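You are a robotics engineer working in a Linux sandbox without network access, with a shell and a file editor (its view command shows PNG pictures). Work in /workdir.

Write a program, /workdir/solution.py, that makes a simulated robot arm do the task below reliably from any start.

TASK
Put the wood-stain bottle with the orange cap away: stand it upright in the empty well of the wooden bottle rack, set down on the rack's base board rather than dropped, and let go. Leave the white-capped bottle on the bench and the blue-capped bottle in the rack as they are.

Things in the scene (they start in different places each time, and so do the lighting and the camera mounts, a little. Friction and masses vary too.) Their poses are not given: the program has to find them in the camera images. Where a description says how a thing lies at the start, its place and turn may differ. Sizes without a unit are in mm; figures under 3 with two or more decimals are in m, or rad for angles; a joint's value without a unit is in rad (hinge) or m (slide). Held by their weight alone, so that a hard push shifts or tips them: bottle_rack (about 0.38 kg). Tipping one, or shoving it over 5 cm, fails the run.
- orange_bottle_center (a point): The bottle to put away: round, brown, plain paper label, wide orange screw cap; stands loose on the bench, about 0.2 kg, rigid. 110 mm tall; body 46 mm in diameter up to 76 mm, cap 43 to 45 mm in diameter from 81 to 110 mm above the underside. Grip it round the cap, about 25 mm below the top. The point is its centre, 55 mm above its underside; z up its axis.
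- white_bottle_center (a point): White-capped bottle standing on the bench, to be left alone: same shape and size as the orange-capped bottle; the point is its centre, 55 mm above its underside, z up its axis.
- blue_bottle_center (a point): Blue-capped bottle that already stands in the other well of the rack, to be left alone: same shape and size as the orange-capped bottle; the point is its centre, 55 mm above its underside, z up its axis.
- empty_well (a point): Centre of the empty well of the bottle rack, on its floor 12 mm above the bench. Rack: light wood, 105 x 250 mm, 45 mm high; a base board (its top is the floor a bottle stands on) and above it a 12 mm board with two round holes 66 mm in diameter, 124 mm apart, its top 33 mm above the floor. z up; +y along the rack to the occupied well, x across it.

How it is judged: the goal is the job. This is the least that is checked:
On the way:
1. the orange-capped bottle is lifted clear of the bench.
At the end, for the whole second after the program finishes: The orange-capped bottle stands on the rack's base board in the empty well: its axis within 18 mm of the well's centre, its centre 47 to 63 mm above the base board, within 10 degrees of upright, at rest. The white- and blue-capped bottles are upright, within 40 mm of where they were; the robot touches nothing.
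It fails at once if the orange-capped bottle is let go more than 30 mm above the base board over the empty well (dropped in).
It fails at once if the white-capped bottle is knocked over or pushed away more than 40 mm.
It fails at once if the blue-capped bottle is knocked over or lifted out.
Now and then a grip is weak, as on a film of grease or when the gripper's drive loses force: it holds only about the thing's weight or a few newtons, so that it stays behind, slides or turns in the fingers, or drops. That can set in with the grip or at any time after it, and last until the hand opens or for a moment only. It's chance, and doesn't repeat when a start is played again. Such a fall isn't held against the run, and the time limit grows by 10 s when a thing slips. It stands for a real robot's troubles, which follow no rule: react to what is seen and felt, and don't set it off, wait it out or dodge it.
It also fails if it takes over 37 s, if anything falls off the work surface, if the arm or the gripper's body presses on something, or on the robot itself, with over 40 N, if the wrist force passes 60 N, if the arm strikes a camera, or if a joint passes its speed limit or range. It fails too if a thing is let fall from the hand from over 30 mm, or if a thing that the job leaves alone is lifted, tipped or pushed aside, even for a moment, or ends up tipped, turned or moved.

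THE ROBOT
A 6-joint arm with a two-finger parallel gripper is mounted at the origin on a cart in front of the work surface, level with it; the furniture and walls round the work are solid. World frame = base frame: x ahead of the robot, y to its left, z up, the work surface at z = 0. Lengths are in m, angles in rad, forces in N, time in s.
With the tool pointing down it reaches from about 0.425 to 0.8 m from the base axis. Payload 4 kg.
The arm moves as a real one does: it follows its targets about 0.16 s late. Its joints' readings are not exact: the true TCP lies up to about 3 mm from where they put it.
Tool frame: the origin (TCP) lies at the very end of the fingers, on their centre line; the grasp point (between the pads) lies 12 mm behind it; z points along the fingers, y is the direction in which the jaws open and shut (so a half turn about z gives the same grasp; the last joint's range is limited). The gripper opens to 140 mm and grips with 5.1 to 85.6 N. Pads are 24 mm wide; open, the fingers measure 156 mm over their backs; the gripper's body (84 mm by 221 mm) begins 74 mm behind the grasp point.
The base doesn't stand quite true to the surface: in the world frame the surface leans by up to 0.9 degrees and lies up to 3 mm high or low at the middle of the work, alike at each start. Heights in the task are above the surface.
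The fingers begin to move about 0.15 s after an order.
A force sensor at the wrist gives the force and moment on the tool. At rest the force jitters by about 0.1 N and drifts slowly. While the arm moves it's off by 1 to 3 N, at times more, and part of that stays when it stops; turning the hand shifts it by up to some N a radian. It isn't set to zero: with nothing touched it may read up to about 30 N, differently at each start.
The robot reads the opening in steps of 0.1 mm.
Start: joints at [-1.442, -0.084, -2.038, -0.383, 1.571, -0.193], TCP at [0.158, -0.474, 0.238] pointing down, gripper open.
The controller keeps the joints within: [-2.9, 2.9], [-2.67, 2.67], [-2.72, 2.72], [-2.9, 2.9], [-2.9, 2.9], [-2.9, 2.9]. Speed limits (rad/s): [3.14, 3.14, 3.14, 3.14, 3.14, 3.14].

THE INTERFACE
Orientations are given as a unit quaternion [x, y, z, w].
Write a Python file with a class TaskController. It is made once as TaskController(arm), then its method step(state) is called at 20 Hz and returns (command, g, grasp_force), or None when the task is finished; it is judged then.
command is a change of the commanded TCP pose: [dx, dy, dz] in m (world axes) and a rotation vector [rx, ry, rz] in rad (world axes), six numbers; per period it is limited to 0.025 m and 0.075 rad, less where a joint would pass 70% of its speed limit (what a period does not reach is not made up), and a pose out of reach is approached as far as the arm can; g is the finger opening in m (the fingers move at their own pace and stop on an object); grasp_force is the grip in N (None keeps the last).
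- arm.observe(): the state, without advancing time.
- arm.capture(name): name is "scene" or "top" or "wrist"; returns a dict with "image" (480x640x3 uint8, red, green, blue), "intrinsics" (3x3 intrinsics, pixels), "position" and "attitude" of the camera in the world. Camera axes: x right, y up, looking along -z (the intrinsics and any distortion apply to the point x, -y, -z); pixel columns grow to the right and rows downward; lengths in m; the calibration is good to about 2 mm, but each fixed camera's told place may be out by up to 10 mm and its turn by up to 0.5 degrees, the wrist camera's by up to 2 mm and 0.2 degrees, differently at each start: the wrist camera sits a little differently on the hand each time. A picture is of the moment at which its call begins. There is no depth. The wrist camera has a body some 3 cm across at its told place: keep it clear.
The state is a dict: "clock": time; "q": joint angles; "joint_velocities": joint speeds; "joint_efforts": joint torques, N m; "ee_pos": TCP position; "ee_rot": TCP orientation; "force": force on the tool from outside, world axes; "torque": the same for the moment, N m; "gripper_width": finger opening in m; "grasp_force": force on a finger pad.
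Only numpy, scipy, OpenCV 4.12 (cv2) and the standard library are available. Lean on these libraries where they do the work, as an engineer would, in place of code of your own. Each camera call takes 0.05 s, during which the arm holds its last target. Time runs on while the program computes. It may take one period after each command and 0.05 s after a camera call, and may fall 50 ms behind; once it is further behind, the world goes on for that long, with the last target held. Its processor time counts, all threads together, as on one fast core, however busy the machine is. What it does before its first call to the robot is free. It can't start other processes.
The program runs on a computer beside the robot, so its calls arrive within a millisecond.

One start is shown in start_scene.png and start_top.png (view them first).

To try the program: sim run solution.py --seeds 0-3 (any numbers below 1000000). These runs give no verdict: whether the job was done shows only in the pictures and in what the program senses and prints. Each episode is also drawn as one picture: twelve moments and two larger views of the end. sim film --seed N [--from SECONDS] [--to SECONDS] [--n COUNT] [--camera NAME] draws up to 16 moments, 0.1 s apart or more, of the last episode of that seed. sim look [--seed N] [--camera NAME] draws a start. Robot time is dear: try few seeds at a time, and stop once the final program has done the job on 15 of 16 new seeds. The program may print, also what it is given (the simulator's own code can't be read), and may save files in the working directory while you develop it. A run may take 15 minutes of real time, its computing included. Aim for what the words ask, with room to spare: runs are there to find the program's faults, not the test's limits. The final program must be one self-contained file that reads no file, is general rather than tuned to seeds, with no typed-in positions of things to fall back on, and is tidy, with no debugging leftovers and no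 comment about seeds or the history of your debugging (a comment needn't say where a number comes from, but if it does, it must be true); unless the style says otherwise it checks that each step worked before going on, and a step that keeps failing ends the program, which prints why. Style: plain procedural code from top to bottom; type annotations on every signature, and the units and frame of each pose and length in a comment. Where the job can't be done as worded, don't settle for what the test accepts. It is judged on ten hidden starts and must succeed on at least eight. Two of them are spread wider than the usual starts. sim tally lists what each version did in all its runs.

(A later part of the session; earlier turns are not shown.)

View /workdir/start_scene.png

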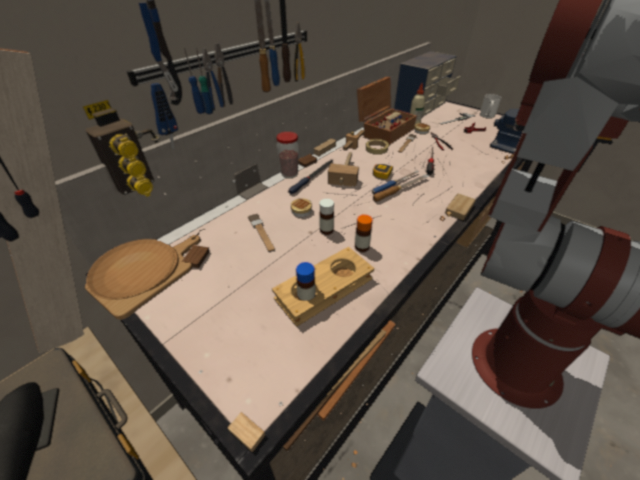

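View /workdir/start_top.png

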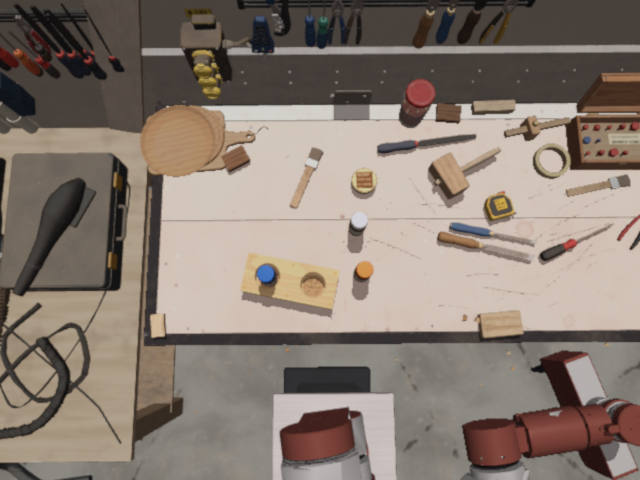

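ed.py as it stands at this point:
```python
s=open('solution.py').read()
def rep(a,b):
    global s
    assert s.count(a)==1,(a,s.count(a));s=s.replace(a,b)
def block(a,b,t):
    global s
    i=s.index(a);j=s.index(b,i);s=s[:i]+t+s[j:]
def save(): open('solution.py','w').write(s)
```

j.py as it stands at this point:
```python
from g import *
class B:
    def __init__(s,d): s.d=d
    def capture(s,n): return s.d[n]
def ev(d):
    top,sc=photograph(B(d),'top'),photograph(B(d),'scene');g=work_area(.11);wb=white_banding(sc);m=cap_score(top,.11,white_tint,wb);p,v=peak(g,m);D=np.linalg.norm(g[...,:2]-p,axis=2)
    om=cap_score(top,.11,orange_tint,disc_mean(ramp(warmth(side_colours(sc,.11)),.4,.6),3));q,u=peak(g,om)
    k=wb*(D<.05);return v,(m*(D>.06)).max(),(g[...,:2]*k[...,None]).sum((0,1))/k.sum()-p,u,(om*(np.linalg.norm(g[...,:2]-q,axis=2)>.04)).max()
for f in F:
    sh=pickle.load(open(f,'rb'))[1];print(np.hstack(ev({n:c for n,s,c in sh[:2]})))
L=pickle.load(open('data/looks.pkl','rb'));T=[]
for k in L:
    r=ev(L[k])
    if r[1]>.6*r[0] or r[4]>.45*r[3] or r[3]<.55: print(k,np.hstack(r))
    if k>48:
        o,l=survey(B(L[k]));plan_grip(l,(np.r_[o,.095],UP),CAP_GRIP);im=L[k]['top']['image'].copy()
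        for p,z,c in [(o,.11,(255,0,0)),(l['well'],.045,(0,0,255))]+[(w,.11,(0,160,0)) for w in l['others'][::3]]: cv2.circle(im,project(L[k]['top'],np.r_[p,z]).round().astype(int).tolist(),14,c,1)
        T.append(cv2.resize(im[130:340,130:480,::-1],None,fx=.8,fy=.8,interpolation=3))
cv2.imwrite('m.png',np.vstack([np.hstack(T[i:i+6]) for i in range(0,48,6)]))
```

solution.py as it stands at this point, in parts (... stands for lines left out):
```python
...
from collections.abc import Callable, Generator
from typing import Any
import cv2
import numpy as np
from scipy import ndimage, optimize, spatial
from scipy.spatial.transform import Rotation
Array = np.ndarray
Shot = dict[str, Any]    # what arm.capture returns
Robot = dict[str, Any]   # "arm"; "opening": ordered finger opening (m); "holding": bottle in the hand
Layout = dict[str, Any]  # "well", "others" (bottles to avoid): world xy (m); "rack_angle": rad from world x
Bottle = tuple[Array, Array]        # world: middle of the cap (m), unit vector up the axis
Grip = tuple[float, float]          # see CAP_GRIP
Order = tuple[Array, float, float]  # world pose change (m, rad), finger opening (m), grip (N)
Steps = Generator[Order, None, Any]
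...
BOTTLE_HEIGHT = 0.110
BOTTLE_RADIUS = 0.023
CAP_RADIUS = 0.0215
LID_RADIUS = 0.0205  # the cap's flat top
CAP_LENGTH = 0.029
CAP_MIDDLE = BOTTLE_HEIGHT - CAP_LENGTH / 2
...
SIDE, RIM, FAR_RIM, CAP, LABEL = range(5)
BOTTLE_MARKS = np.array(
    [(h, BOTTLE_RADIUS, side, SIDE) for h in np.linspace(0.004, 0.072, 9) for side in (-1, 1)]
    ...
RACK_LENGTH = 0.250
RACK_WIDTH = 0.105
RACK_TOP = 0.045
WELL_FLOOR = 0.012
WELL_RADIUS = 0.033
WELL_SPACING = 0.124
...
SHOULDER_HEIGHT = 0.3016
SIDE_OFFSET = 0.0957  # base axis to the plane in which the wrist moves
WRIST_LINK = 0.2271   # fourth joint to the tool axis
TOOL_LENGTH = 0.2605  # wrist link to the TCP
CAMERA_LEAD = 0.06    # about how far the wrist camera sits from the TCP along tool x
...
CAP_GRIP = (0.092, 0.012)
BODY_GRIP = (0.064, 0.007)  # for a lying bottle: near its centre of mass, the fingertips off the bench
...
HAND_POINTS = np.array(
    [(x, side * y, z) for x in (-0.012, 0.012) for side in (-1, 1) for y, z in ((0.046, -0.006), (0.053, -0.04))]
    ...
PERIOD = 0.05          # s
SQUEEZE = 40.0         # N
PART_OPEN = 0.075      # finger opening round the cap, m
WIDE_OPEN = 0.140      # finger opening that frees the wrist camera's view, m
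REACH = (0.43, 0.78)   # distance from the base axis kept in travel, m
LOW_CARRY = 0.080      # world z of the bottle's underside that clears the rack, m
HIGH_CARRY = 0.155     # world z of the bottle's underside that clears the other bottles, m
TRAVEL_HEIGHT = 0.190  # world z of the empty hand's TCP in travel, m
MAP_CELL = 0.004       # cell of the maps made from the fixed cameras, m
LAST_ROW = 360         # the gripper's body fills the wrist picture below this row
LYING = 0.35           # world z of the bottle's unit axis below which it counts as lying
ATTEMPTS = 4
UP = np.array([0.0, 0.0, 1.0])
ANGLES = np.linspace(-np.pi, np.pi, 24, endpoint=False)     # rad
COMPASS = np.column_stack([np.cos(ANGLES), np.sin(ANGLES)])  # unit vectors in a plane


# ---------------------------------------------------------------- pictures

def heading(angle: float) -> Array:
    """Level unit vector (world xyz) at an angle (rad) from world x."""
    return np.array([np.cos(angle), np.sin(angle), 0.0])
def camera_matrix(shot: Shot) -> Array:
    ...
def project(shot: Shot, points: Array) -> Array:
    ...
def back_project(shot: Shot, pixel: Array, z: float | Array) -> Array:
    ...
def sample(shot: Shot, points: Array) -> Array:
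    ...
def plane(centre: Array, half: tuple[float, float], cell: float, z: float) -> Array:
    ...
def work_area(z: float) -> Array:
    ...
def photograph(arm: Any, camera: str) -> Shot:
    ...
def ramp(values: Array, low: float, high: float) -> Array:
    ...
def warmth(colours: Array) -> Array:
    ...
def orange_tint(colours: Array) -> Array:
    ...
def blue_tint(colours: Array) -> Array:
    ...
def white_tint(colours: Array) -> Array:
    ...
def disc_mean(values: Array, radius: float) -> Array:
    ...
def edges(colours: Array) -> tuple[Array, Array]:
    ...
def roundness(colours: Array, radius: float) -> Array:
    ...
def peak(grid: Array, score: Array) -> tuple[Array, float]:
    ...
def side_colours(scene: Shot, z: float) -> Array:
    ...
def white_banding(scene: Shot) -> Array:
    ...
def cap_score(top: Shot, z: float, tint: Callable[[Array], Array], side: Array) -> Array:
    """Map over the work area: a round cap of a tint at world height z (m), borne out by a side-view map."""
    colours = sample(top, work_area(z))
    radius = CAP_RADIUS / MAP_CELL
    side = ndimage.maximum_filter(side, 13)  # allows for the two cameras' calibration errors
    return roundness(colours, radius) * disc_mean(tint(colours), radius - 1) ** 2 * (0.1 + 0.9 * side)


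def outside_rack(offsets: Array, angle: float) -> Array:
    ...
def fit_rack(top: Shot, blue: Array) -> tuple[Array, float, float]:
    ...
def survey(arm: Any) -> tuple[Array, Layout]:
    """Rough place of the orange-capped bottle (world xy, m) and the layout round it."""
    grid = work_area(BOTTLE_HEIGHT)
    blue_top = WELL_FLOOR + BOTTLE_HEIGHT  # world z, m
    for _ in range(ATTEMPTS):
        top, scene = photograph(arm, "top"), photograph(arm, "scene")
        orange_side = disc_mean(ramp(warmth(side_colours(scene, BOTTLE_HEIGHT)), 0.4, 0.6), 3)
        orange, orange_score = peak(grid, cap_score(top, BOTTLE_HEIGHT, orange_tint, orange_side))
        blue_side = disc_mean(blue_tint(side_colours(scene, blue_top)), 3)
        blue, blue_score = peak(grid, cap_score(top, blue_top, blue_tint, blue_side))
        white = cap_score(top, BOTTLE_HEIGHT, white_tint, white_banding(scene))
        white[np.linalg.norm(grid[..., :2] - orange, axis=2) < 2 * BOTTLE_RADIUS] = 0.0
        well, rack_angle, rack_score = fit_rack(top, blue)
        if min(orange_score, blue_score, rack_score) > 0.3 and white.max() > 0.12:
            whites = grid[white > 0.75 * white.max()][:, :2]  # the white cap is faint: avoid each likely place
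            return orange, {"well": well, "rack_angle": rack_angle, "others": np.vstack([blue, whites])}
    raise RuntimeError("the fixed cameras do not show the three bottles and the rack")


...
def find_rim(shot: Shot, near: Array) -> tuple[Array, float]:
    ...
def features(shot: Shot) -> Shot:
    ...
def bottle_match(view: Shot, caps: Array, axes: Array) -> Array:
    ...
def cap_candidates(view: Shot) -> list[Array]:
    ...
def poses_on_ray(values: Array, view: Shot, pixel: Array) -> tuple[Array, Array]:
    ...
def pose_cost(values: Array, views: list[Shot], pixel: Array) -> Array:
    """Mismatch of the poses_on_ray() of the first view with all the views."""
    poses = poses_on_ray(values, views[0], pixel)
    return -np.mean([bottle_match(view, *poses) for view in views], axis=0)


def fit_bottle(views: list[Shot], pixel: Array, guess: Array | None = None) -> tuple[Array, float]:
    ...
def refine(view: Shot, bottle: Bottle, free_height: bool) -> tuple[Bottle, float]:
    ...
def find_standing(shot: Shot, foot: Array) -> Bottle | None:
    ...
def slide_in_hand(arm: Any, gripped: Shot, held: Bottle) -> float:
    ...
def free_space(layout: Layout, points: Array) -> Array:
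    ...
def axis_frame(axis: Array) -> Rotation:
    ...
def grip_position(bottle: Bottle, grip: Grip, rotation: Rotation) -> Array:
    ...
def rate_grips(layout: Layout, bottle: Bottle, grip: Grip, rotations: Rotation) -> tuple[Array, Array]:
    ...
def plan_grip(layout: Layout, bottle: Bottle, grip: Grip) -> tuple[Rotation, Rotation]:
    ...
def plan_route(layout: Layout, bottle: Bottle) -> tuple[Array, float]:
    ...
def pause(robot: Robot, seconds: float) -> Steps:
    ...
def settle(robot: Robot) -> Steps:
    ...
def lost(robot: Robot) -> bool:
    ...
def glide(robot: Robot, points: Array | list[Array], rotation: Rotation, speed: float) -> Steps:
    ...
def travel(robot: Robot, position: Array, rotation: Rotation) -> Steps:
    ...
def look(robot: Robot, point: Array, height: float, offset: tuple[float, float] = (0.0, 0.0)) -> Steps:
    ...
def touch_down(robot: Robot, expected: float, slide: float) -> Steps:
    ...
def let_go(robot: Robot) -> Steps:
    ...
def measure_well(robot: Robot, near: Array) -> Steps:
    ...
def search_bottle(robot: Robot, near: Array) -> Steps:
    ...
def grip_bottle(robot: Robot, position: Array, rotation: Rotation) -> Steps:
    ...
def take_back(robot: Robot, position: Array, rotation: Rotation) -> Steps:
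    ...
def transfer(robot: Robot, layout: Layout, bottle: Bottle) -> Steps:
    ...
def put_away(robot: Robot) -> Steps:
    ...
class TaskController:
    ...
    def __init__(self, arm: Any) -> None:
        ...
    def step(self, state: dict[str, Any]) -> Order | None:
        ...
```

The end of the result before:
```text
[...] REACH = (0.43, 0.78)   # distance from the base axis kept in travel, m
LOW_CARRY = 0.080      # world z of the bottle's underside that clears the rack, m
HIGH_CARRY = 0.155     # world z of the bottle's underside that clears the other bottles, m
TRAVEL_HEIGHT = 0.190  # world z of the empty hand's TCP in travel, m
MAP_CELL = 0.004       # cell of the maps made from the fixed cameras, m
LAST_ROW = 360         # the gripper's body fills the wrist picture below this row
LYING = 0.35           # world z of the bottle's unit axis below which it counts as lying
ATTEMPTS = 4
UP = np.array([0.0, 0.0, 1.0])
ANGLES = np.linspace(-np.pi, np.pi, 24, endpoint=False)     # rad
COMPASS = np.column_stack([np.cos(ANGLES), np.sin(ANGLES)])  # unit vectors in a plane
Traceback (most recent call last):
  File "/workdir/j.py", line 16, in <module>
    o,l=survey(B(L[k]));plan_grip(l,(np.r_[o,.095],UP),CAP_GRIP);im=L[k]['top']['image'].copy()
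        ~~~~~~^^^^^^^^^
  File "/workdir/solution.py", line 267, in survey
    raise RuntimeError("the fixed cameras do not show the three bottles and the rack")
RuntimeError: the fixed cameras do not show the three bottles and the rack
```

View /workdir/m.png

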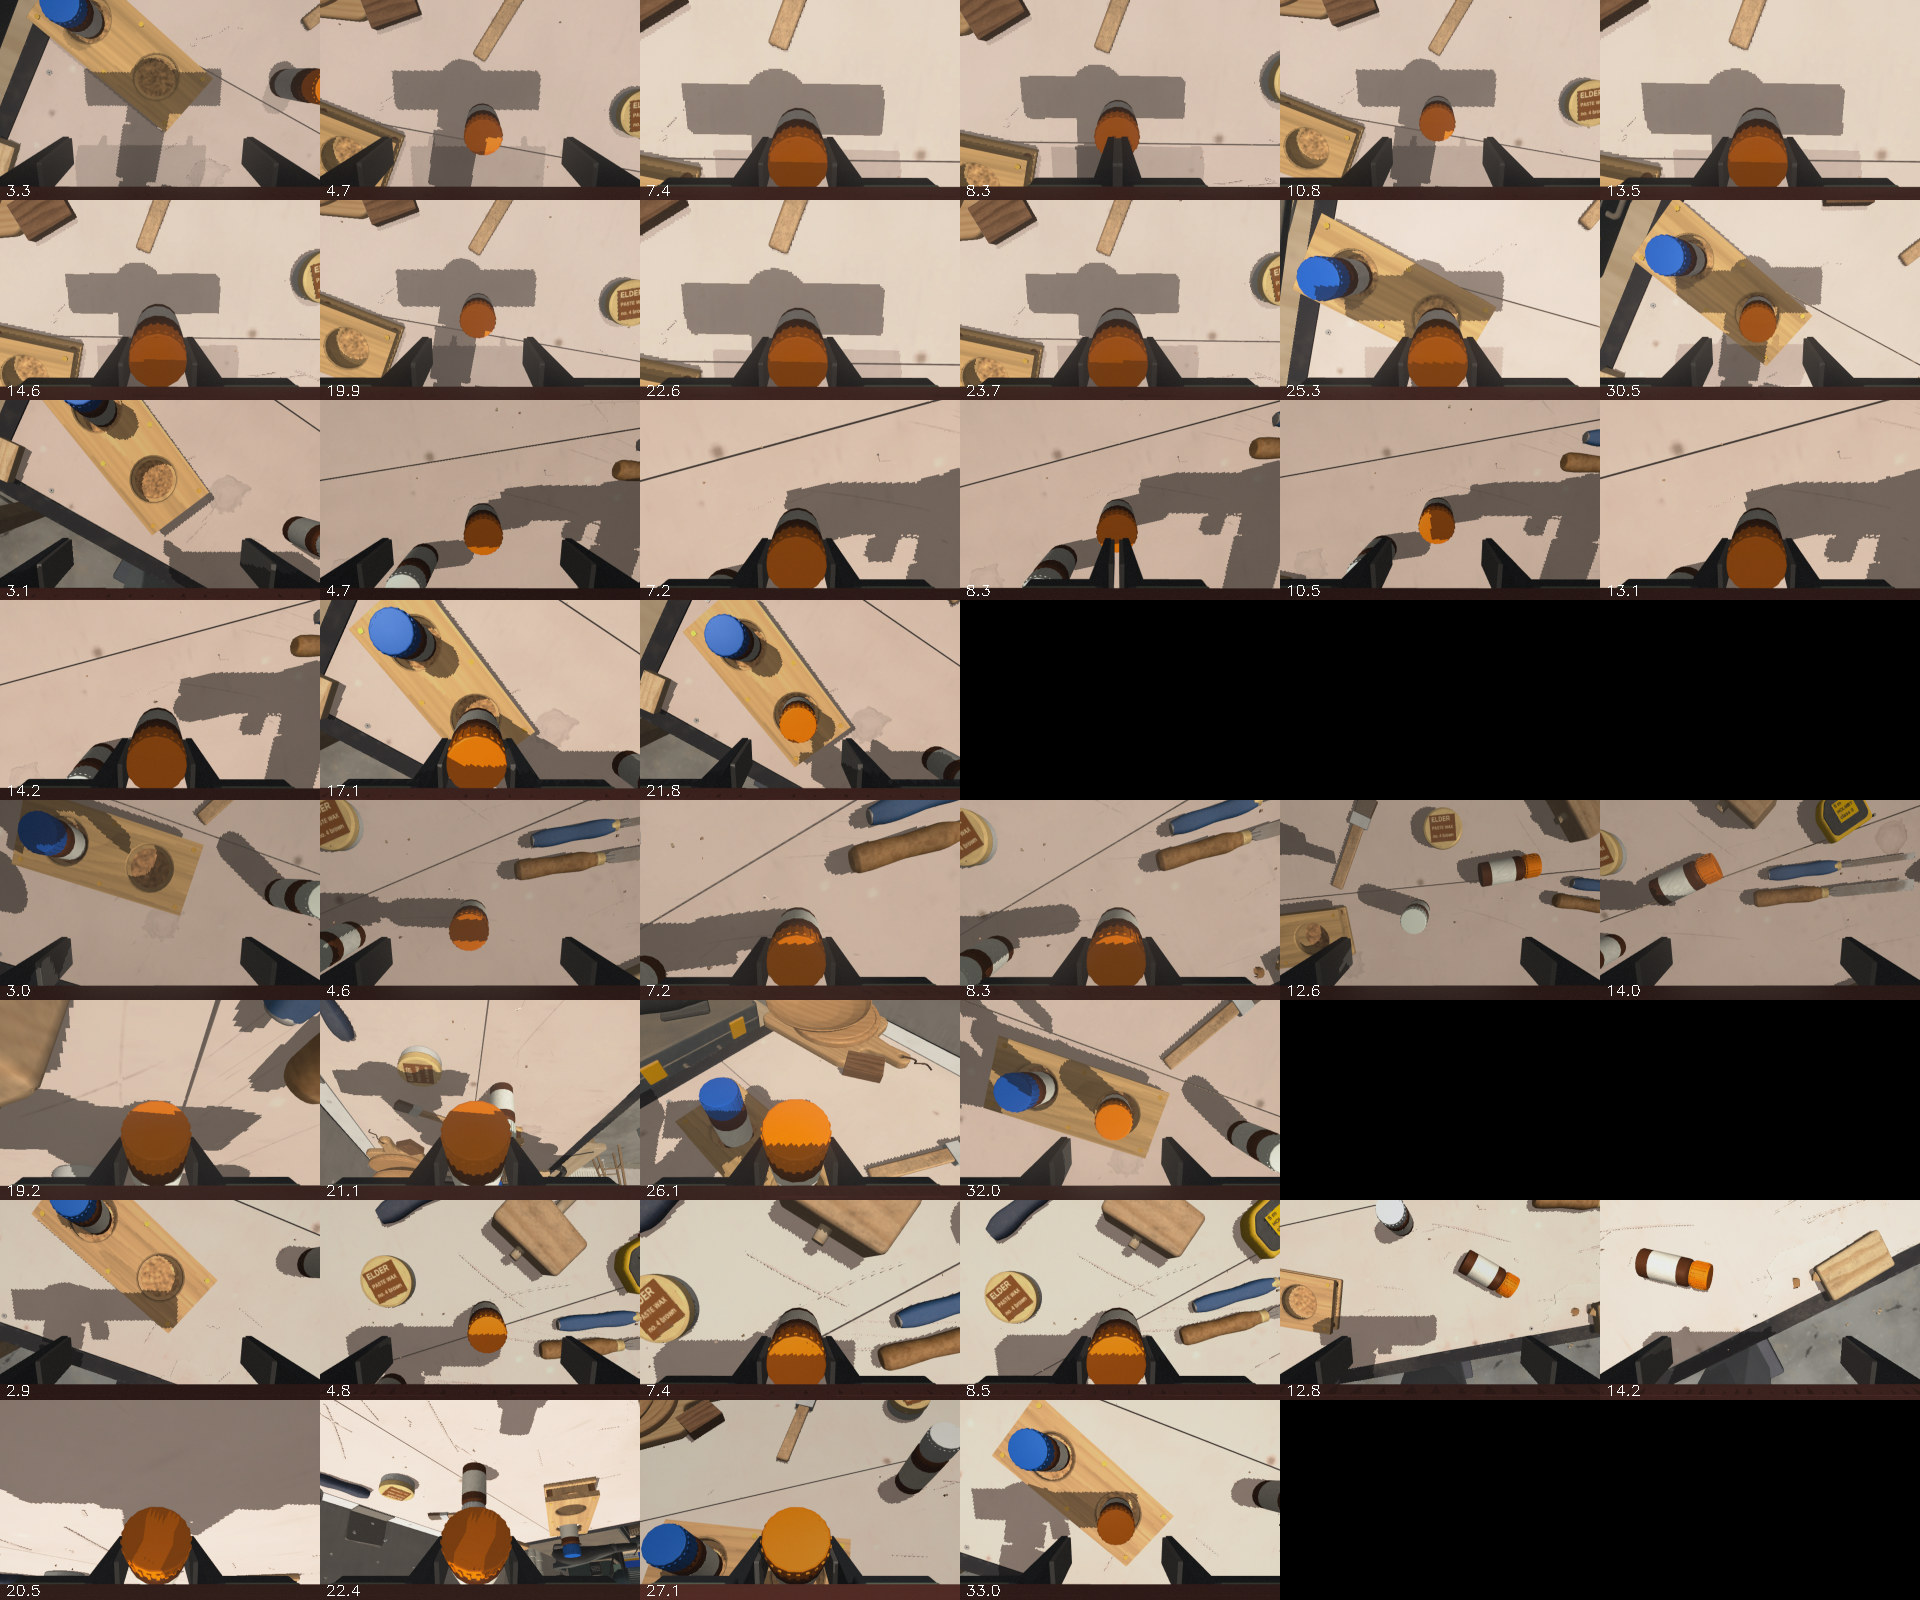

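```bash
cd /workdir; python3 - <<'E'
from ed import *
rep("if min(orange_score, blue_score, rack_score) > 0.3 and white.max() > 0.12:","if min(orange_score, blue_score, white.max()) > 0.08 and rack_score > 0.3:")
rep("BOTTLE_HEIGHT)), 0.4, 0.6), 3)","BOTTLE_HEIGHT)), 0.33, 0.6), 3)")
rep("maximum_filter(side, 13)","maximum_filter(side, 15)")
rep("COMPASS = np.column_stack([np.cos(ANGLES), np.sin(ANGLES)])  # unit vectors in a plane\n","")
rep("endpoint=False)     # rad","endpoint=False)  # turns of the hand about the bottle's axis, rad")
rep('''    """Mismatch of the poses_on_ray() of the first view with all the views."""
    poses = poses_on_ray(values, views[0], pixel)
    return -np.mean([bottle_match(view, *poses) for view in views], axis=0)''','''    """Mismatch of the poses_on_ray() of the first view with all the views, and with the bench."""
    caps, axes = poses_on_ray(values, views[0], pixel)
    sunk = ramp(caps[:, 2] - CAP_MIDDLE * axes[:, 2], -0.015, -0.1)
    return sunk - np.mean([bottle_match(view, caps, axes) for view in views], axis=0)''')
save()
E
sed -i 's/ANGLES/SPINS/g' solution.py; sed -i 's/,.4,.6),3)/,.33,.6),3)/' j.py; python3 j.py; sed -n '270,$p' solution.py
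```

View /workdir/m.png

```text
[ 0.339  0.183  0.007 -0.003  0.804  0.135]
[ 0.763  0.244 -0.003 -0.001  0.822  0.166]
[ 0.501  0.177 -0.02  -0.004  0.752  0.249]
[ 0.823  0.189  0.002 -0.007  0.783  0.068]
[ 0.427  0.208 -0.011  0.008  0.915  0.215]
[0.803 0.258 0.001 0.001 0.737 0.239]
[ 0.798  0.183 -0.013 -0.014  0.8    0.051]
[ 0.811  0.203  0.003 -0.007  0.819  0.064]
[ 0.798  0.183 -0.013 -0.014  0.8    0.051]
[ 0.345  0.219 -0.014 -0.005  0.754  0.139]
[ 0.811  0.203  0.003 -0.007  0.819  0.064]
[ 0.743  0.219 -0.008 -0.009  0.79   0.135]
[ 0.798  0.183 -0.013 -0.014  0.8    0.051]
[ 0.706  0.25  -0.014  0.01   0.791  0.161]
[ 0.816  0.232  0.002 -0.012  0.794  0.126]
[ 0.53   0.188 -0.    -0.018  0.768  0.152]
24 [ 0.319  0.193  0.007 -0.001  0.73   0.296]
32 [0.343 0.209 0.007 0.001 0.773 0.29 ]
33 [0.292 0.253 0.005 0.    0.751 0.196]
67 [0.84  0.251 0.004 0.003 0.755 0.36 ]
71 [0.731 0.199 0.006 0.002 0.238 0.054]
94 [ 0.39   0.274  0.009 -0.     0.851  0.25 ]

def find_rim(shot: Shot, near: Array) -> tuple[Array, float]:
    """Centre of the well's rim close to a point (both world xy, m), and how much of the rim shows, 0 to 1."""
    grid = plane(near, (0.07, 0.07), 0.001, RACK_TOP)
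    score = roundness(sample(shot, grid), WELL_RADIUS / 0.001)
    return peak(grid[35:-35, 35:-35], score[35:-35, 35:-35])


def features(shot: Shot) -> Shot:
    """A wrist picture as four layers: the two of edges(), how cap-coloured it is, and how label-coloured."""
    colours = shot["image"][:LAST_ROW]
    layers = [0.5 * cv2.GaussianBlur(layer, (0, 0), 1.0) + cv2.GaussianBlur(layer, (0, 0), 3.0)
              for layer in edges(colours)]
    smooth = cv2.GaussianBlur(colours, (0, 0), 1.5)
    hue = ramp(smooth[..., 1] / (smooth[..., 0] + 1e-3), 0.85, 0.75) * ramp(smooth[..., 0] - smooth[..., 2], 0.1, 0.2)
    layers += [hue * ramp(warmth(smooth), 0.35, 0.65), ramp(warmth(smooth), 0.3, 0.15)]
    return {**shot, "image": np.dstack(layers).astype(np.float32)}


def bottle_match(view: Shot, caps: Array, axes: Array) -> Array:
    """How well (0 to about 1) each of N world poses (m) of the bottle explains a picture's features()."""
    sight = view["position"] - caps
    along = np.sum(sight * axes, axis=1, keepdims=True)
    distance = np.linalg.norm(sight - along * axes, axis=1, keepdims=True) + 1e-9  # camera from the axis, m
    front = (sight - along * axes) / distance
    flank = np.cross(axes, front)
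    heights, radii, shares, kinds = BOTTLE_MARKS.T
    limb = np.arccos(np.minimum(BOTTLE_RADIUS / distance, 0.9))  # rad from the front to the silhouette
    angles = np.where(kinds == FAR_RIM, np.pi + shares * (np.pi - limb), shares * limb)[..., None]
    heights = np.where((kinds == FAR_RIM) & (along < -0.04), 0.0, heights)[..., None]  # the end that shows
    outward = np.cos(angles) * front[:, None] + np.sin(angles) * flank[:, None]
    points = caps[:, None] + (heights - CAP_MIDDLE) * axes[:, None] + radii[:, None] * outward  # world, m
    tangents = np.where((kinds == SIDE)[:, None], axes[:, None], np.cross(axes[:, None], outward))
    run = (project(view, points + 1e-3 * tangents) - project(view, points)) @ [1, 1j]
    normal = -(run / (np.abs(run) + 1e-9)) ** 2  # doubled angle, as in edges()
    seen = sample(view, points)
    agreement = seen[..., 0] * normal.real + seen[..., 1] * normal.imag
    return (0.65 * agreement[:, kinds <= FAR_RIM].mean(axis=1) + 0.25 * seen[:, kinds == CAP, 2].mean(axis=1)
            + 0.1 * seen[:, kinds == LABEL, 3].mean(axis=1))


def cap_candidates(view: Shot) -> list[Array]:
    """Pixels (column, row) of the three most cap-coloured spots in a picture's features()."""
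    colour = cv2.GaussianBlur(view["image"][..., 2], (0, 0), 10.0)
    spots = []
    while len(spots) < 3 and colour.max() > 0.35:
        spot = cv2.minMaxLoc(colour)[3]
        spots.append(np.array(spot, float))
        cv2.circle(colour, spot, 55, 0.0, cv2.FILLED)
    return spots


def poses_on_ray(values: Array, view: Shot, pixel: Array) -> tuple[Array, Array]:
    """World bottle poses from 5 x N values: z of a point on a pixel's ray, x and y off it (m), and the axis.

    The axis is given as a level vector in the direction of its lean, as long as the lean in rad.
    """
    z, dx, dy, lean_x, lean_y = values.reshape(5, -1)
    caps = back_project(view, pixel, z[:, None]) + np.column_stack([dx, dy, 0 * z])
    return caps, Rotation.from_rotvec(np.column_stack([-lean_y, lean_x, 0 * z])).apply(UP)


def pose_cost(values: Array, views: list[Shot], pixel: Array) -> Array:
    """Mismatch of the poses_on_ray() of the first view with all the views, and with the bench."""
    caps, axes = poses_on_ray(values, views[0], pixel)
    sunk = ramp(caps[:, 2] - CAP_MIDDLE * axes[:, 2], -0.015, -0.1)
    return sunk - np.mean([bottle_match(view, caps, axes) for view in views], axis=0)


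def fit_bottle(views: list[Shot], pixel: Array, guess: Array | None = None) -> tuple[Array, float]:
    """Values for poses_on_ray() of a bottle whose cap is near a pixel of the first view, and their worst match."""
    bounds = [(0.005, 0.15), (-0.018, 0.018), (-0.018, 0.018), (-2.0, 2.0), (-2.0, 2.0)]
    fit = optimize.differential_evolution(pose_cost, bounds, (views, pixel), popsize=24, maxiter=35 * len(views),
                                          tol=0.002, recombination=0.9, rng=0, polish=False, updating="deferred",
                                          x0=guess, vectorized=True)
    poses = poses_on_ray(fit.x, views[0], pixel)
    return fit.x, float(min(bottle_match(view, *poses)[0] for view in views))


def refine(view: Shot, bottle: Bottle, free_height: bool) -> tuple[Bottle, float]:
    """Shift a nearly right world pose (m) of the bottle to suit a picture's features(); also gives the match."""
    cap, axis = bottle
    steps = np.arange(-3.0, 4.0)
    lattice = np.stack(np.meshgrid(steps, steps, 1.5 * steps if free_height else [0.0]), axis=-1).reshape(-1, 3)
    for spacing in (0.0017, 0.0005):  # m
        caps = cap + spacing * lattice
        match = bottle_match(view, caps, np.tile(axis, (len(caps), 1)))
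        cap = caps[np.argmax(match)]
    return (cap, axis), float(match.max())


def find_standing(shot: Shot, foot: Array) -> Bottle | None:
    """The orange-capped bottle, if it stands upright level with and close to foot (world xyz, m)."""
    grid = plane(foot, (0.06, 0.06), 0.001, foot[2] + BOTTLE_HEIGHT)
    colours = sample(shot, grid)
    rings = np.max([roundness(colours, radius / 0.001) for radius in (LID_RADIUS, CAP_RADIUS)], axis=0)
    centre, best = peak(grid, rings * disc_mean(orange_tint(colours), 20))
    bottle, match = refine(features(shot), (np.append(centre, foot[2] + CAP_MIDDLE), UP), free_height=True)
    return bottle if best > 0.45 and match > 0.65 else None


def slide_in_hand(arm: Any, gripped: Shot, held: Bottle) -> float:
    """How far (m) the bands of label and cap have moved down the bottle's axis since it was gripped.

    Takes the wrist picture made then, and the bottle's world pose (m) in it.
    """
    view = {**gripped, "image": photograph(arm, "wrist")["image"]}  # the camera moves with the hand
    cap, axis = held
    flank = np.cross(axis, gripped["position"] - cap)
    turns = Rotation.from_rotvec(np.outer(np.linspace(-0.4, 0.4, 7) - np.pi / 2, axis))
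    arc = cap + turns.apply(BOTTLE_RADIUS * flank / np.linalg.norm(flank))       # facing the camera: world, m
    strip = arc + np.outer(np.arange(0.01, 0.115, 0.001) - CAP_MIDDLE, axis)[:, None]  # world, m
    visible = project(gripped, strip)[4:, :, 1:] < LAST_ROW - 1
    slides = np.arange(0.0, CAP_LENGTH, 0.001)  # m
    bands = np.array([sample(gripped, strip)] + [sample(view, strip - slide * axis) for slide in slides]) + 0.08
    borders = (visible * np.tanh(5.0 * np.log(bands[:, 4:] / bands[:, :-4]))).reshape(len(bands), -1)
    borders /= np.linalg.norm(borders, axis=1, keepdims=True) + 0.5
    return float(slides[np.argmax(borders[1:] @ borders[0] - 3.0 * slides)])  # without evidence, it has not slid


# ---------------------------------------------------------------- planning

def free_space(layout: Layout, points: Array) -> Array:
    """Distance (m) of world points (m) from the rack and the other bottles."""
    middle = np.append(layout["well"], 0.0) + WELL_SPACING / 2 * heading(layout["rack_angle"])
    rack = np.maximum(outside_rack(points - middle, layout["rack_angle"]), points[..., 2] - RACK_TOP)
    beside = spatial.KDTree(layout["others"]).query(points[..., :2])[0] - BOTTLE_RADIUS
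    return np.minimum(rack, np.maximum(beside, points[..., 2] - WELL_FLOOR - BOTTLE_HEIGHT))


def axis_frame(axis: Array) -> Rotation:
    """World orientation whose z is the given unit vector and whose y is level."""
    return Rotation.from_euler("ZY", [np.arctan2(axis[1], axis[0]), np.arccos(np.clip(axis[2], -1, 1))])


def grip_position(bottle: Bottle, grip: Grip, rotation: Rotation) -> Array:
    """World TCP position (m) at which a hand with a world orientation has a grip on the bottle."""
    cap, axis = bottle
    return cap + (grip[0] - CAP_MIDDLE) * axis + rotation.apply(grip[1] * UP)


def rate_grips(layout: Layout, bottle: Bottle, grip: Grip, rotations: Rotation) -> tuple[Array, Array]:
    """For world hand orientations on the bottle: a cost (infinite if impossible) and the wrist's angles (rad)."""
    tcp = grip_position(bottle, grip, rotations)  # world, m
    fingers = rotations.apply(UP)
    wrist = tcp - TOOL_LENGTH * fingers  # world, m
    radius = np.maximum(np.linalg.norm(wrist[:, :2], axis=1), SIDE_OFFSET)
    base = Rotation.from_rotvec(np.outer(np.arctan2(wrist[:, 1], wrist[:, 0]) - np.arcsin(SIDE_OFFSET / radius), UP))
    flange = Rotation.from_matrix([[0, 0, 1], [0, -1, 0], [1, 0, 0]])
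    angles = (base.inv() * rotations * flange).as_euler("YZX")  # the link's pitch, its roll, the last joint
    link = WRIST_LINK * (base * Rotation.from_euler("y", angles[:, :1])).apply(UP)  # world, m
    joint = base.inv().apply(wrist - link) - SHOULDER_HEIGHT * UP  # fourth joint: turning shoulder frame, m
    span = np.hypot(joint[:, 0], joint[:, 2])

    hand_points = tcp[:, None] + HAND_POINTS @ rotations.inv().as_matrix()          # world, m
    link_points = wrist[:, None] - np.linspace(0, 1, 5)[:, None] * link[:, None]  # world, m
    link_room = np.minimum(free_space(layout, link_points), link_points[..., 2] - 0.04) - 0.06
    room = np.minimum(free_space(layout, hand_points).min(axis=1), link_room.min(axis=1))  # m
    possible = ((room > 0.003) & (joint[:, 0] > 0.155) & (span < 0.605)
                & (np.abs(angles[:, 1]) < 1.15) & (np.abs(angles[:, 2]) < 2.5) & (fingers[:, 2] < -0.2))
    return np.where(possible, 2.0 * ramp(room, 0.035, 0.0) + ramp(span, 0.55, 0.605), np.inf), angles


def plan_grip(layout: Layout, bottle: Bottle, grip: Grip) -> tuple[Rotation, Rotation]:
    """World hand orientations in which to take the bottle and, with the same grip, to stand it in the well."""
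    axis = bottle[1]
    placed = np.append(layout["well"], WELL_FLOOR + CAP_MIDDLE), UP
    jaws_fit = (axis[2] > 0.99) | (np.abs(np.sin(SPINS)) < 0.01)  # the jaws must be level
    lowest, plan = np.inf, None
    for lean in np.radians([0, 20, -20, 35, -35, 45, -45, 55, -55, 65, -65, 75, -75]):  # fingers against axis
        places = Rotation.from_euler("ZYX", [(spin, lean, np.pi) for spin in SPINS])
        picks = axis_frame(axis) * places[jaws_fit]
        pick_cost, pick_angles = rate_grips(layout, bottle, grip, picks)
        place_cost, place_angles = rate_grips(layout, placed, grip, places)
        turning = spatial.distance.cdist(pick_angles, place_angles)
        cost = (pick_cost + 0.3 * np.abs(pick_angles[:, 2]))[:, None] + place_cost + 0.3 * turning
        cost += 4.0 * (lean ** 2 + np.arccos(np.clip(-picks.apply(UP)[:, 2:], -1, 1)) ** 2) + abs(lean)
        cost[turning > 2.8] = np.inf
        pick, place = np.unravel_index(np.argmin(cost), cost.shape)
        if cost[pick, place] < lowest:
            lowest, plan = cost[pick, place], (picks[pick], places[place])
    if plan is None:
        raise RuntimeError("the bottle is where the hand cannot take it and stand it in the well")
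    return plan


def plan_route(layout: Layout, bottle: Bottle) -> tuple[Array, float]:
    """Way to the well: a point to pass (world xy, m) and the world z (m) of the bottle's underside.

    A standing bottle goes round the other bottles if there is room; otherwise it goes over them.
    """
    start, goal = bottle[0][:2], layout["well"]
    middle = (start + goal) / 2
    vias = plane(middle, (0.24, 0.24), 0.02, 0.0)[..., :2].reshape(-1, 2)
    routes = np.concatenate([np.linspace(start, vias, 20), np.linspace(vias, goal, 20)])  # world xy, m
    gap = spatial.KDTree(layout["others"]).query(routes)[0].min(axis=0) - 2 * BOTTLE_RADIUS
    radii = np.linalg.norm(routes, axis=2)
    reachable = (radii.min(axis=0) > REACH[0] - 0.02) & (radii.max(axis=0) < REACH[1] + 0.02)
    over_bench = vias[:, 0] > min(start[0], goal[0]) - 0.03
    usable = (gap > 0.02) & reachable & over_bench
    if bottle[1][2] < 0.99 or not usable.any():
        return middle, HIGH_CARRY
    length = np.linalg.norm(vias - start, axis=1) + np.linalg.norm(vias - goal, axis=1)
    cost = length + 0.05 * np.linalg.norm(vias - middle, axis=1) - 5.0 * np.minimum(gap, 0.055)
    return vias[usable][np.argmin(cost[usable])], LOW_CARRY


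# ---------------------------------------------------------------- moving

def pause(robot: Robot, seconds: float) -> Steps:
    """Hold the commanded pose."""
    for _ in range(round(seconds / PERIOD)):
        yield np.zeros(6), robot["opening"], SQUEEZE


def settle(robot: Robot) -> Steps:
    """Wait until the arm has caught up with its target."""
    yield from pause(robot, 0.15)
    for _ in range(16):
        if np.abs(robot["arm"].observe()["joint_velocities"]).max() < 0.015:
            return
        yield from pause(robot, PERIOD)


def lost(robot: Robot) -> bool:
    """Whether the fingers have shut further than the bottle they should hold allows."""
    return robot["holding"] and robot["arm"].observe()["gripper_width"] < 0.034


def glide(robot: Robot, points: Array | list[Array], rotation: Rotation, speed: float) -> Steps:
    """Move the TCP through world points (m) at up to speed (m/s), turning to a world orientation.

    Returns False if it stopped early, because it met something or the bottle left the hand.
    """
    start = robot["arm"].observe()
    path = np.vstack([start["ee_pos"], points])
    along = np.append(0.0, np.cumsum(np.linalg.norm(np.diff(path, axis=0), axis=1)))  # m
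    turn = (rotation * Rotation.from_quat(start["ee_rot"]).inv()).as_rotvec()           # world, rad
    angle = np.linalg.norm(turn)
    duration = max(1.5 * along[-1] / speed, 2.0 * np.sqrt(along[-1]), 1.4 * angle, 1.1 * np.sqrt(angle), PERIOD)
    phase = np.linspace(0.0, 1.0, int(np.ceil(duration / PERIOD)) + 1)
    share = phase ** 2 * (3.0 - 2.0 * phase)
    targets = np.column_stack([np.interp(share * along[-1], along, values) for values in path.T]
                              + [np.outer(share, turn)])
    targets = ndimage.uniform_filter1d(np.pad(targets, ((1, 1), (0, 0)), "edge"), 3, axis=0)  # rounds corners
    for change, target in zip(np.diff(targets, axis=0), targets[1:]):
        yield change, robot["opening"], SQUEEZE
        state = robot["arm"].observe()
        blocked = np.linalg.norm(state["force"] - start["force"]) > 14.0 + 4.0 * angle  # N
        if blocked:
            yield np.append(state["ee_pos"] - target[:3], np.zeros(3)), robot["opening"], SQUEEZE
        if blocked or lost(robot):
            yield from settle(robot)
            return False
    yield from settle(robot)
    return not lost(robot)


def travel(robot: Robot, position: Array, rotation: Rotation) -> Steps:
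    """Take the empty hand to a world TCP pose (m) above the things, keeping off the robot's base."""
    points = np.linspace(robot["arm"].observe()["ee_pos"], position, 30)
    radii = np.linalg.norm(points[:, :2], axis=1, keepdims=True)
    points[:, :2] *= np.maximum(radii, min(REACH[0], radii[0, 0], radii[-1, 0])) / radii
    if not (yield from glide(robot, points, rotation, 0.48)):
        raise RuntimeError("the hand met an obstacle in travel")


def look(robot: Robot, point: Array, height: float, offset: tuple[float, float] = (0.0, 0.0)) -> Steps:
    """Point the hand down over a point (world xy, m) and return a wrist picture.

    The TCP is at world z height (m), and off the point by offset (m): away from the base, and to the left.
    """
    yaw = np.arctan2(point[1], point[0])
    radius = np.clip(np.linalg.norm(point[:2]) + offset[0], *REACH)
    position = radius * heading(yaw) + offset[1] * heading(yaw + np.pi / 2) + height * UP
    yield from travel(robot, position, Rotation.from_euler("ZX", [yaw, np.pi]))
    return photograph(robot["arm"], "wrist")


def touch_down(robot: Robot, expected: float, slide: float) -> Steps:
    """Lower the bottle until it rests.

    That is expected at a TCP height (world z, m), or higher by as much as the bottle has slid (m).
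    """
    start = robot["arm"].observe()
    target = start["ee_pos"][2]  # world z, m
    while target > expected - 0.022 and not lost(robot):
        step = PERIOD * (0.045 if target > expected + slide + 0.006 else 0.016)  # m
        target -= step
        yield np.append(-step * UP, np.zeros(3)), robot["opening"], SQUEEZE
        state = robot["arm"].observe()
        if state["force"][2] - start["force"][2] > 4.5:
            overshoot = max(state["ee_pos"][2] - 0.0025 - target, 0.0)  # m
            target += overshoot
            yield np.append(overshoot * UP, np.zeros(3)), robot["opening"], SQUEEZE
            yield from pause(robot, 0.25)  # a touch outlasts the sensor's errors in motion
            if robot["arm"].observe()["force"][2] - start["force"][2] > 4.5:
                return
    yield from settle(robot)


def let_go(robot: Robot) -> Steps:
    """Open the fingers and raise the hand straight up."""
    robot.update(opening=PART_OPEN, holding=False)
    for _ in range(30):
        yield from pause(robot, PERIOD)
        state = robot["arm"].observe()
        if state["gripper_width"] > PART_OPEN - 0.005:
            break
    else:
        raise RuntimeError("the fingers do not open")
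    above = np.append(state["ee_pos"][:2], max(state["ee_pos"][2], TRAVEL_HEIGHT))  # world, m
    if not (yield from glide(robot, above, Rotation.from_quat(state["ee_rot"]), 0.3)):
        raise RuntimeError("the hand caught on something as it rose")


# ---------------------------------------------------------------- the steps of the job

def measure_well(robot: Robot, near: Array) -> Steps:
    """Look straight down into the well near a point and return its centre (both world xy, m)."""
    for sideways in (0.0, 0.04, -0.04):  # m
        shot = yield from look(robot, near, TRAVEL_HEIGHT, (-CAMERA_LEAD, sideways))
        centre, score = find_rim(shot, near)
        if score > 0.5:
            return centre
    raise RuntimeError("the wrist camera does not show the empty well")


def search_bottle(robot: Robot, near: Array) -> Steps:
    """Find the bottle, standing or not, starting over a point (world xy, m); return its world pose."""
    robot["opening"] = WIDE_OPEN
    for offset in ((-0.09, 0.0), (-0.09, 0.2), (-0.09, -0.2), (-0.22, 0.0), (0.03, 0.0)):  # m
        first = features((yield from look(robot, near, 0.29, offset)))
        for pixel in cap_candidates(first):
            guess, match = fit_bottle([first], pixel)
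            if match < 0.55:
                continue
            spot = poses_on_ray(guess, first, pixel)[0][0]  # world, m
            sideways = np.copysign(0.09, np.cross(first["position"], spot)[2])  # m, away from the first view
            second = features((yield from look(robot, spot, 0.22, (-CAMERA_LEAD, sideways))))
            values, match = fit_bottle([first, second], pixel, guess)
            if match > 0.64:  # the two views agree only once the bottle is at rest
                caps, axes = poses_on_ray(values, first, pixel)
                return caps[0], UP if axes[0, 2] > np.cos(0.15) else axes[0]
    raise RuntimeError("the orange-capped bottle cannot be found")


def grip_bottle(robot: Robot, position: Array, rotation: Rotation) -> Steps:
    """Come straight down to a TCP pose (world, m) and close the hand; return whether it has a firm hold."""
    robot["opening"] = PART_OPEN
    height = 0.16 + 0.08 * np.linalg.norm(rotation.apply(UP)[:2])  # world z, m; a leaning hand needs more room
    yield from travel(robot, np.append(position[:2], max(position[2] + 0.07, height)), rotation)
    if not (yield from glide(robot, position, rotation, 0.15)):
        return False
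    robot.update(opening=0.0, holding=True)
    yield from pause(robot, 0.5)
    state = robot["arm"].observe()
    return 0.038 < state["gripper_width"] < 0.050 and state["grasp_force"] > SQUEEZE / 2


def take_back(robot: Robot, position: Array, rotation: Rotation) -> Steps:
    """Carry the bottle over everything to the world TCP pose (m) at which it was gripped, and set it down."""
    state = robot["arm"].observe()
    height = HIGH_CARRY + CAP_MIDDLE  # world z of the TCP, m
    moves = [(np.append(state["ee_pos"][:2], height), Rotation.from_quat(state["ee_rot"])),
             (np.append(position[:2], height), rotation), (position + 0.04 * UP, rotation)]
    for point, orientation in moves:
        if not lost(robot) and not (yield from glide(robot, point, orientation, 0.25)) and not lost(robot):
            raise RuntimeError("the bottle is caught and cannot be set down")
    yield from touch_down(robot, position[2], 0.0)


def transfer(robot: Robot, layout: Layout, bottle: Bottle) -> Steps:
    """One try at taking the bottle to the well, up to the moment of letting go.

    Returns where the bottle should now stand (its underside: world xyz, m), or None if that is not known.
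    """
    arm = robot["arm"]
    grip = CAP_GRIP if bottle[1][2] > LYING else BODY_GRIP
    pick, place = plan_grip(layout, bottle, grip)  # world orientations
    via, height = plan_route(layout, bottle)       # world xy and z, m
    picked = grip_position(bottle, grip, pick)     # world TCP position, m
    origin = bottle[0] - CAP_MIDDLE * UP if bottle[1][2] > 0.99 else None  # world, m

    if not (yield from grip_bottle(robot, picked, pick)):
        print("No firm hold on the bottle.")
        return origin

    # The fingers centre the bottle, so any offset seen along tool y is the camera's error, shared by the well.
    tcp = arm.observe()["ee_pos"]  # world, m
    gripped = photograph(arm, "wrist")
    seen, match = refine(features(gripped), bottle, free_height=False)
    cap, axis = held = seen if match > 0.6 else bottle
    underside = pick.inv().apply(cap - CAP_MIDDLE * axis - tcp)  # tool frame, m
    hold = -place.apply(underside * [1, 0, 1])  # upright bottle's underside to the TCP: world, m
    right = heading(np.arctan2(layout["well"][1], layout["well"][0]) - np.pi / 2)  # tool y when the well was seen
    over_well = np.append(layout["well"], height) + hold - np.clip(underside[1], -0.003, 0.003) * right  # world, m
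    lifted = np.append(picked[:2], over_well[2])  # world TCP position, m

    arrived = yield from glide(robot, lifted, pick, 0.2)
    slide = slide_in_hand(arm, gripped, held)  # m
    if slide > 0.007 or not arrived:
        print("The bottle slipped as it was lifted.")
        yield from touch_down(robot, picked[2], slide)
        return origin

    arrived = yield from glide(robot, [np.append(via + hold[:2], lifted[2]), over_well], place, 0.25)
    if arrived and height > LOW_CARRY:
        arrived = yield from glide(robot, over_well + (LOW_CARRY - height) * UP, place, 0.2)
    if arrived:
        floor = WELL_FLOOR + hold[2]  # world z of the TCP with the bottle on the base board, m
        yield from touch_down(robot, floor, slide_in_hand(arm, gripped, held))
        short = arm.observe()["ee_pos"][2] - floor  # m
        if not lost(robot) and (short < 0.015 or short - slide_in_hand(arm, gripped, held) < 0.015):
            return np.append(layout["well"], WELL_FLOOR + np.clip(short, -0.008, 0.0))

    if lost(robot):
        print("The bottle slipped out of the hand.")
        return None
    print("The bottle met something short of the well's floor; taking it back.")
    yield from take_back(robot, picked, pick)
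    return None if lost(robot) else origin


def put_away(robot: Robot) -> Steps:
    """The whole job; raises RuntimeError if a step keeps failing."""
    orange, layout = survey(robot["arm"])
    layout["well"] = yield from measure_well(robot, layout["well"])

    shot = yield from look(robot, orange, 0.17)
    bottle = find_standing(shot, np.append(orange, 0.0))
    if bottle is None:
        bottle = yield from search_bottle(robot, orange)
    else:
        layout["others"] += bottle[0][:2] - orange  # the top camera errs alike for all the caps

    for _ in range(ATTEMPTS):
        foot = yield from transfer(robot, layout, bottle)  # world, m
        yield from let_go(robot)
        released = robot["arm"].observe()["ee_pos"][:2]    # world xy, m
        bottle = None
        if foot is not None:
            shot = yield from look(robot, foot, max(TRAVEL_HEIGHT, foot[2] + 0.17))
            bottle = find_standing(shot, foot)
        if bottle is None:
            if np.linalg.norm(released - layout["well"]) < 0.15:  # a fall may have nudged the rack
                shot = yield from look(robot, layout["well"], 0.21, (-CAMERA_LEAD, 0.0))
                centre, score = find_rim(shot, layout["well"])
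                layout["well"] = centre if score > 0.7 else layout["well"]
            bottle = yield from search_bottle(robot, released)
        error = bottle[0] - np.append(layout["well"], WELL_FLOOR + CAP_MIDDLE)  # world, m
        if foot is not None and bottle[1][2] > 0.99 and np.linalg.norm(error[:2]) < 0.014 and error[2] < 0.015:
            print(f"The bottle stands in the well, {1000 * np.linalg.norm(error[:2]):.0f} mm from its centre.")
            return
    raise RuntimeError(f"the bottle does not stand in the well after {ATTEMPTS} tries")


class TaskController:
    """Hands the orders of put_away to the robot, one each period."""

    def __init__(self, arm: Any) -> None:
        self.orders = put_away({"arm": arm, "opening": WIDE_OPEN, "holding": False})

    def step(self, state: dict[str, Any]) -> Order | None:
        try:
            return next(self.orders, None)
        except RuntimeError as reason:
            print(f"Stopped: {reason}.")
            return None
```

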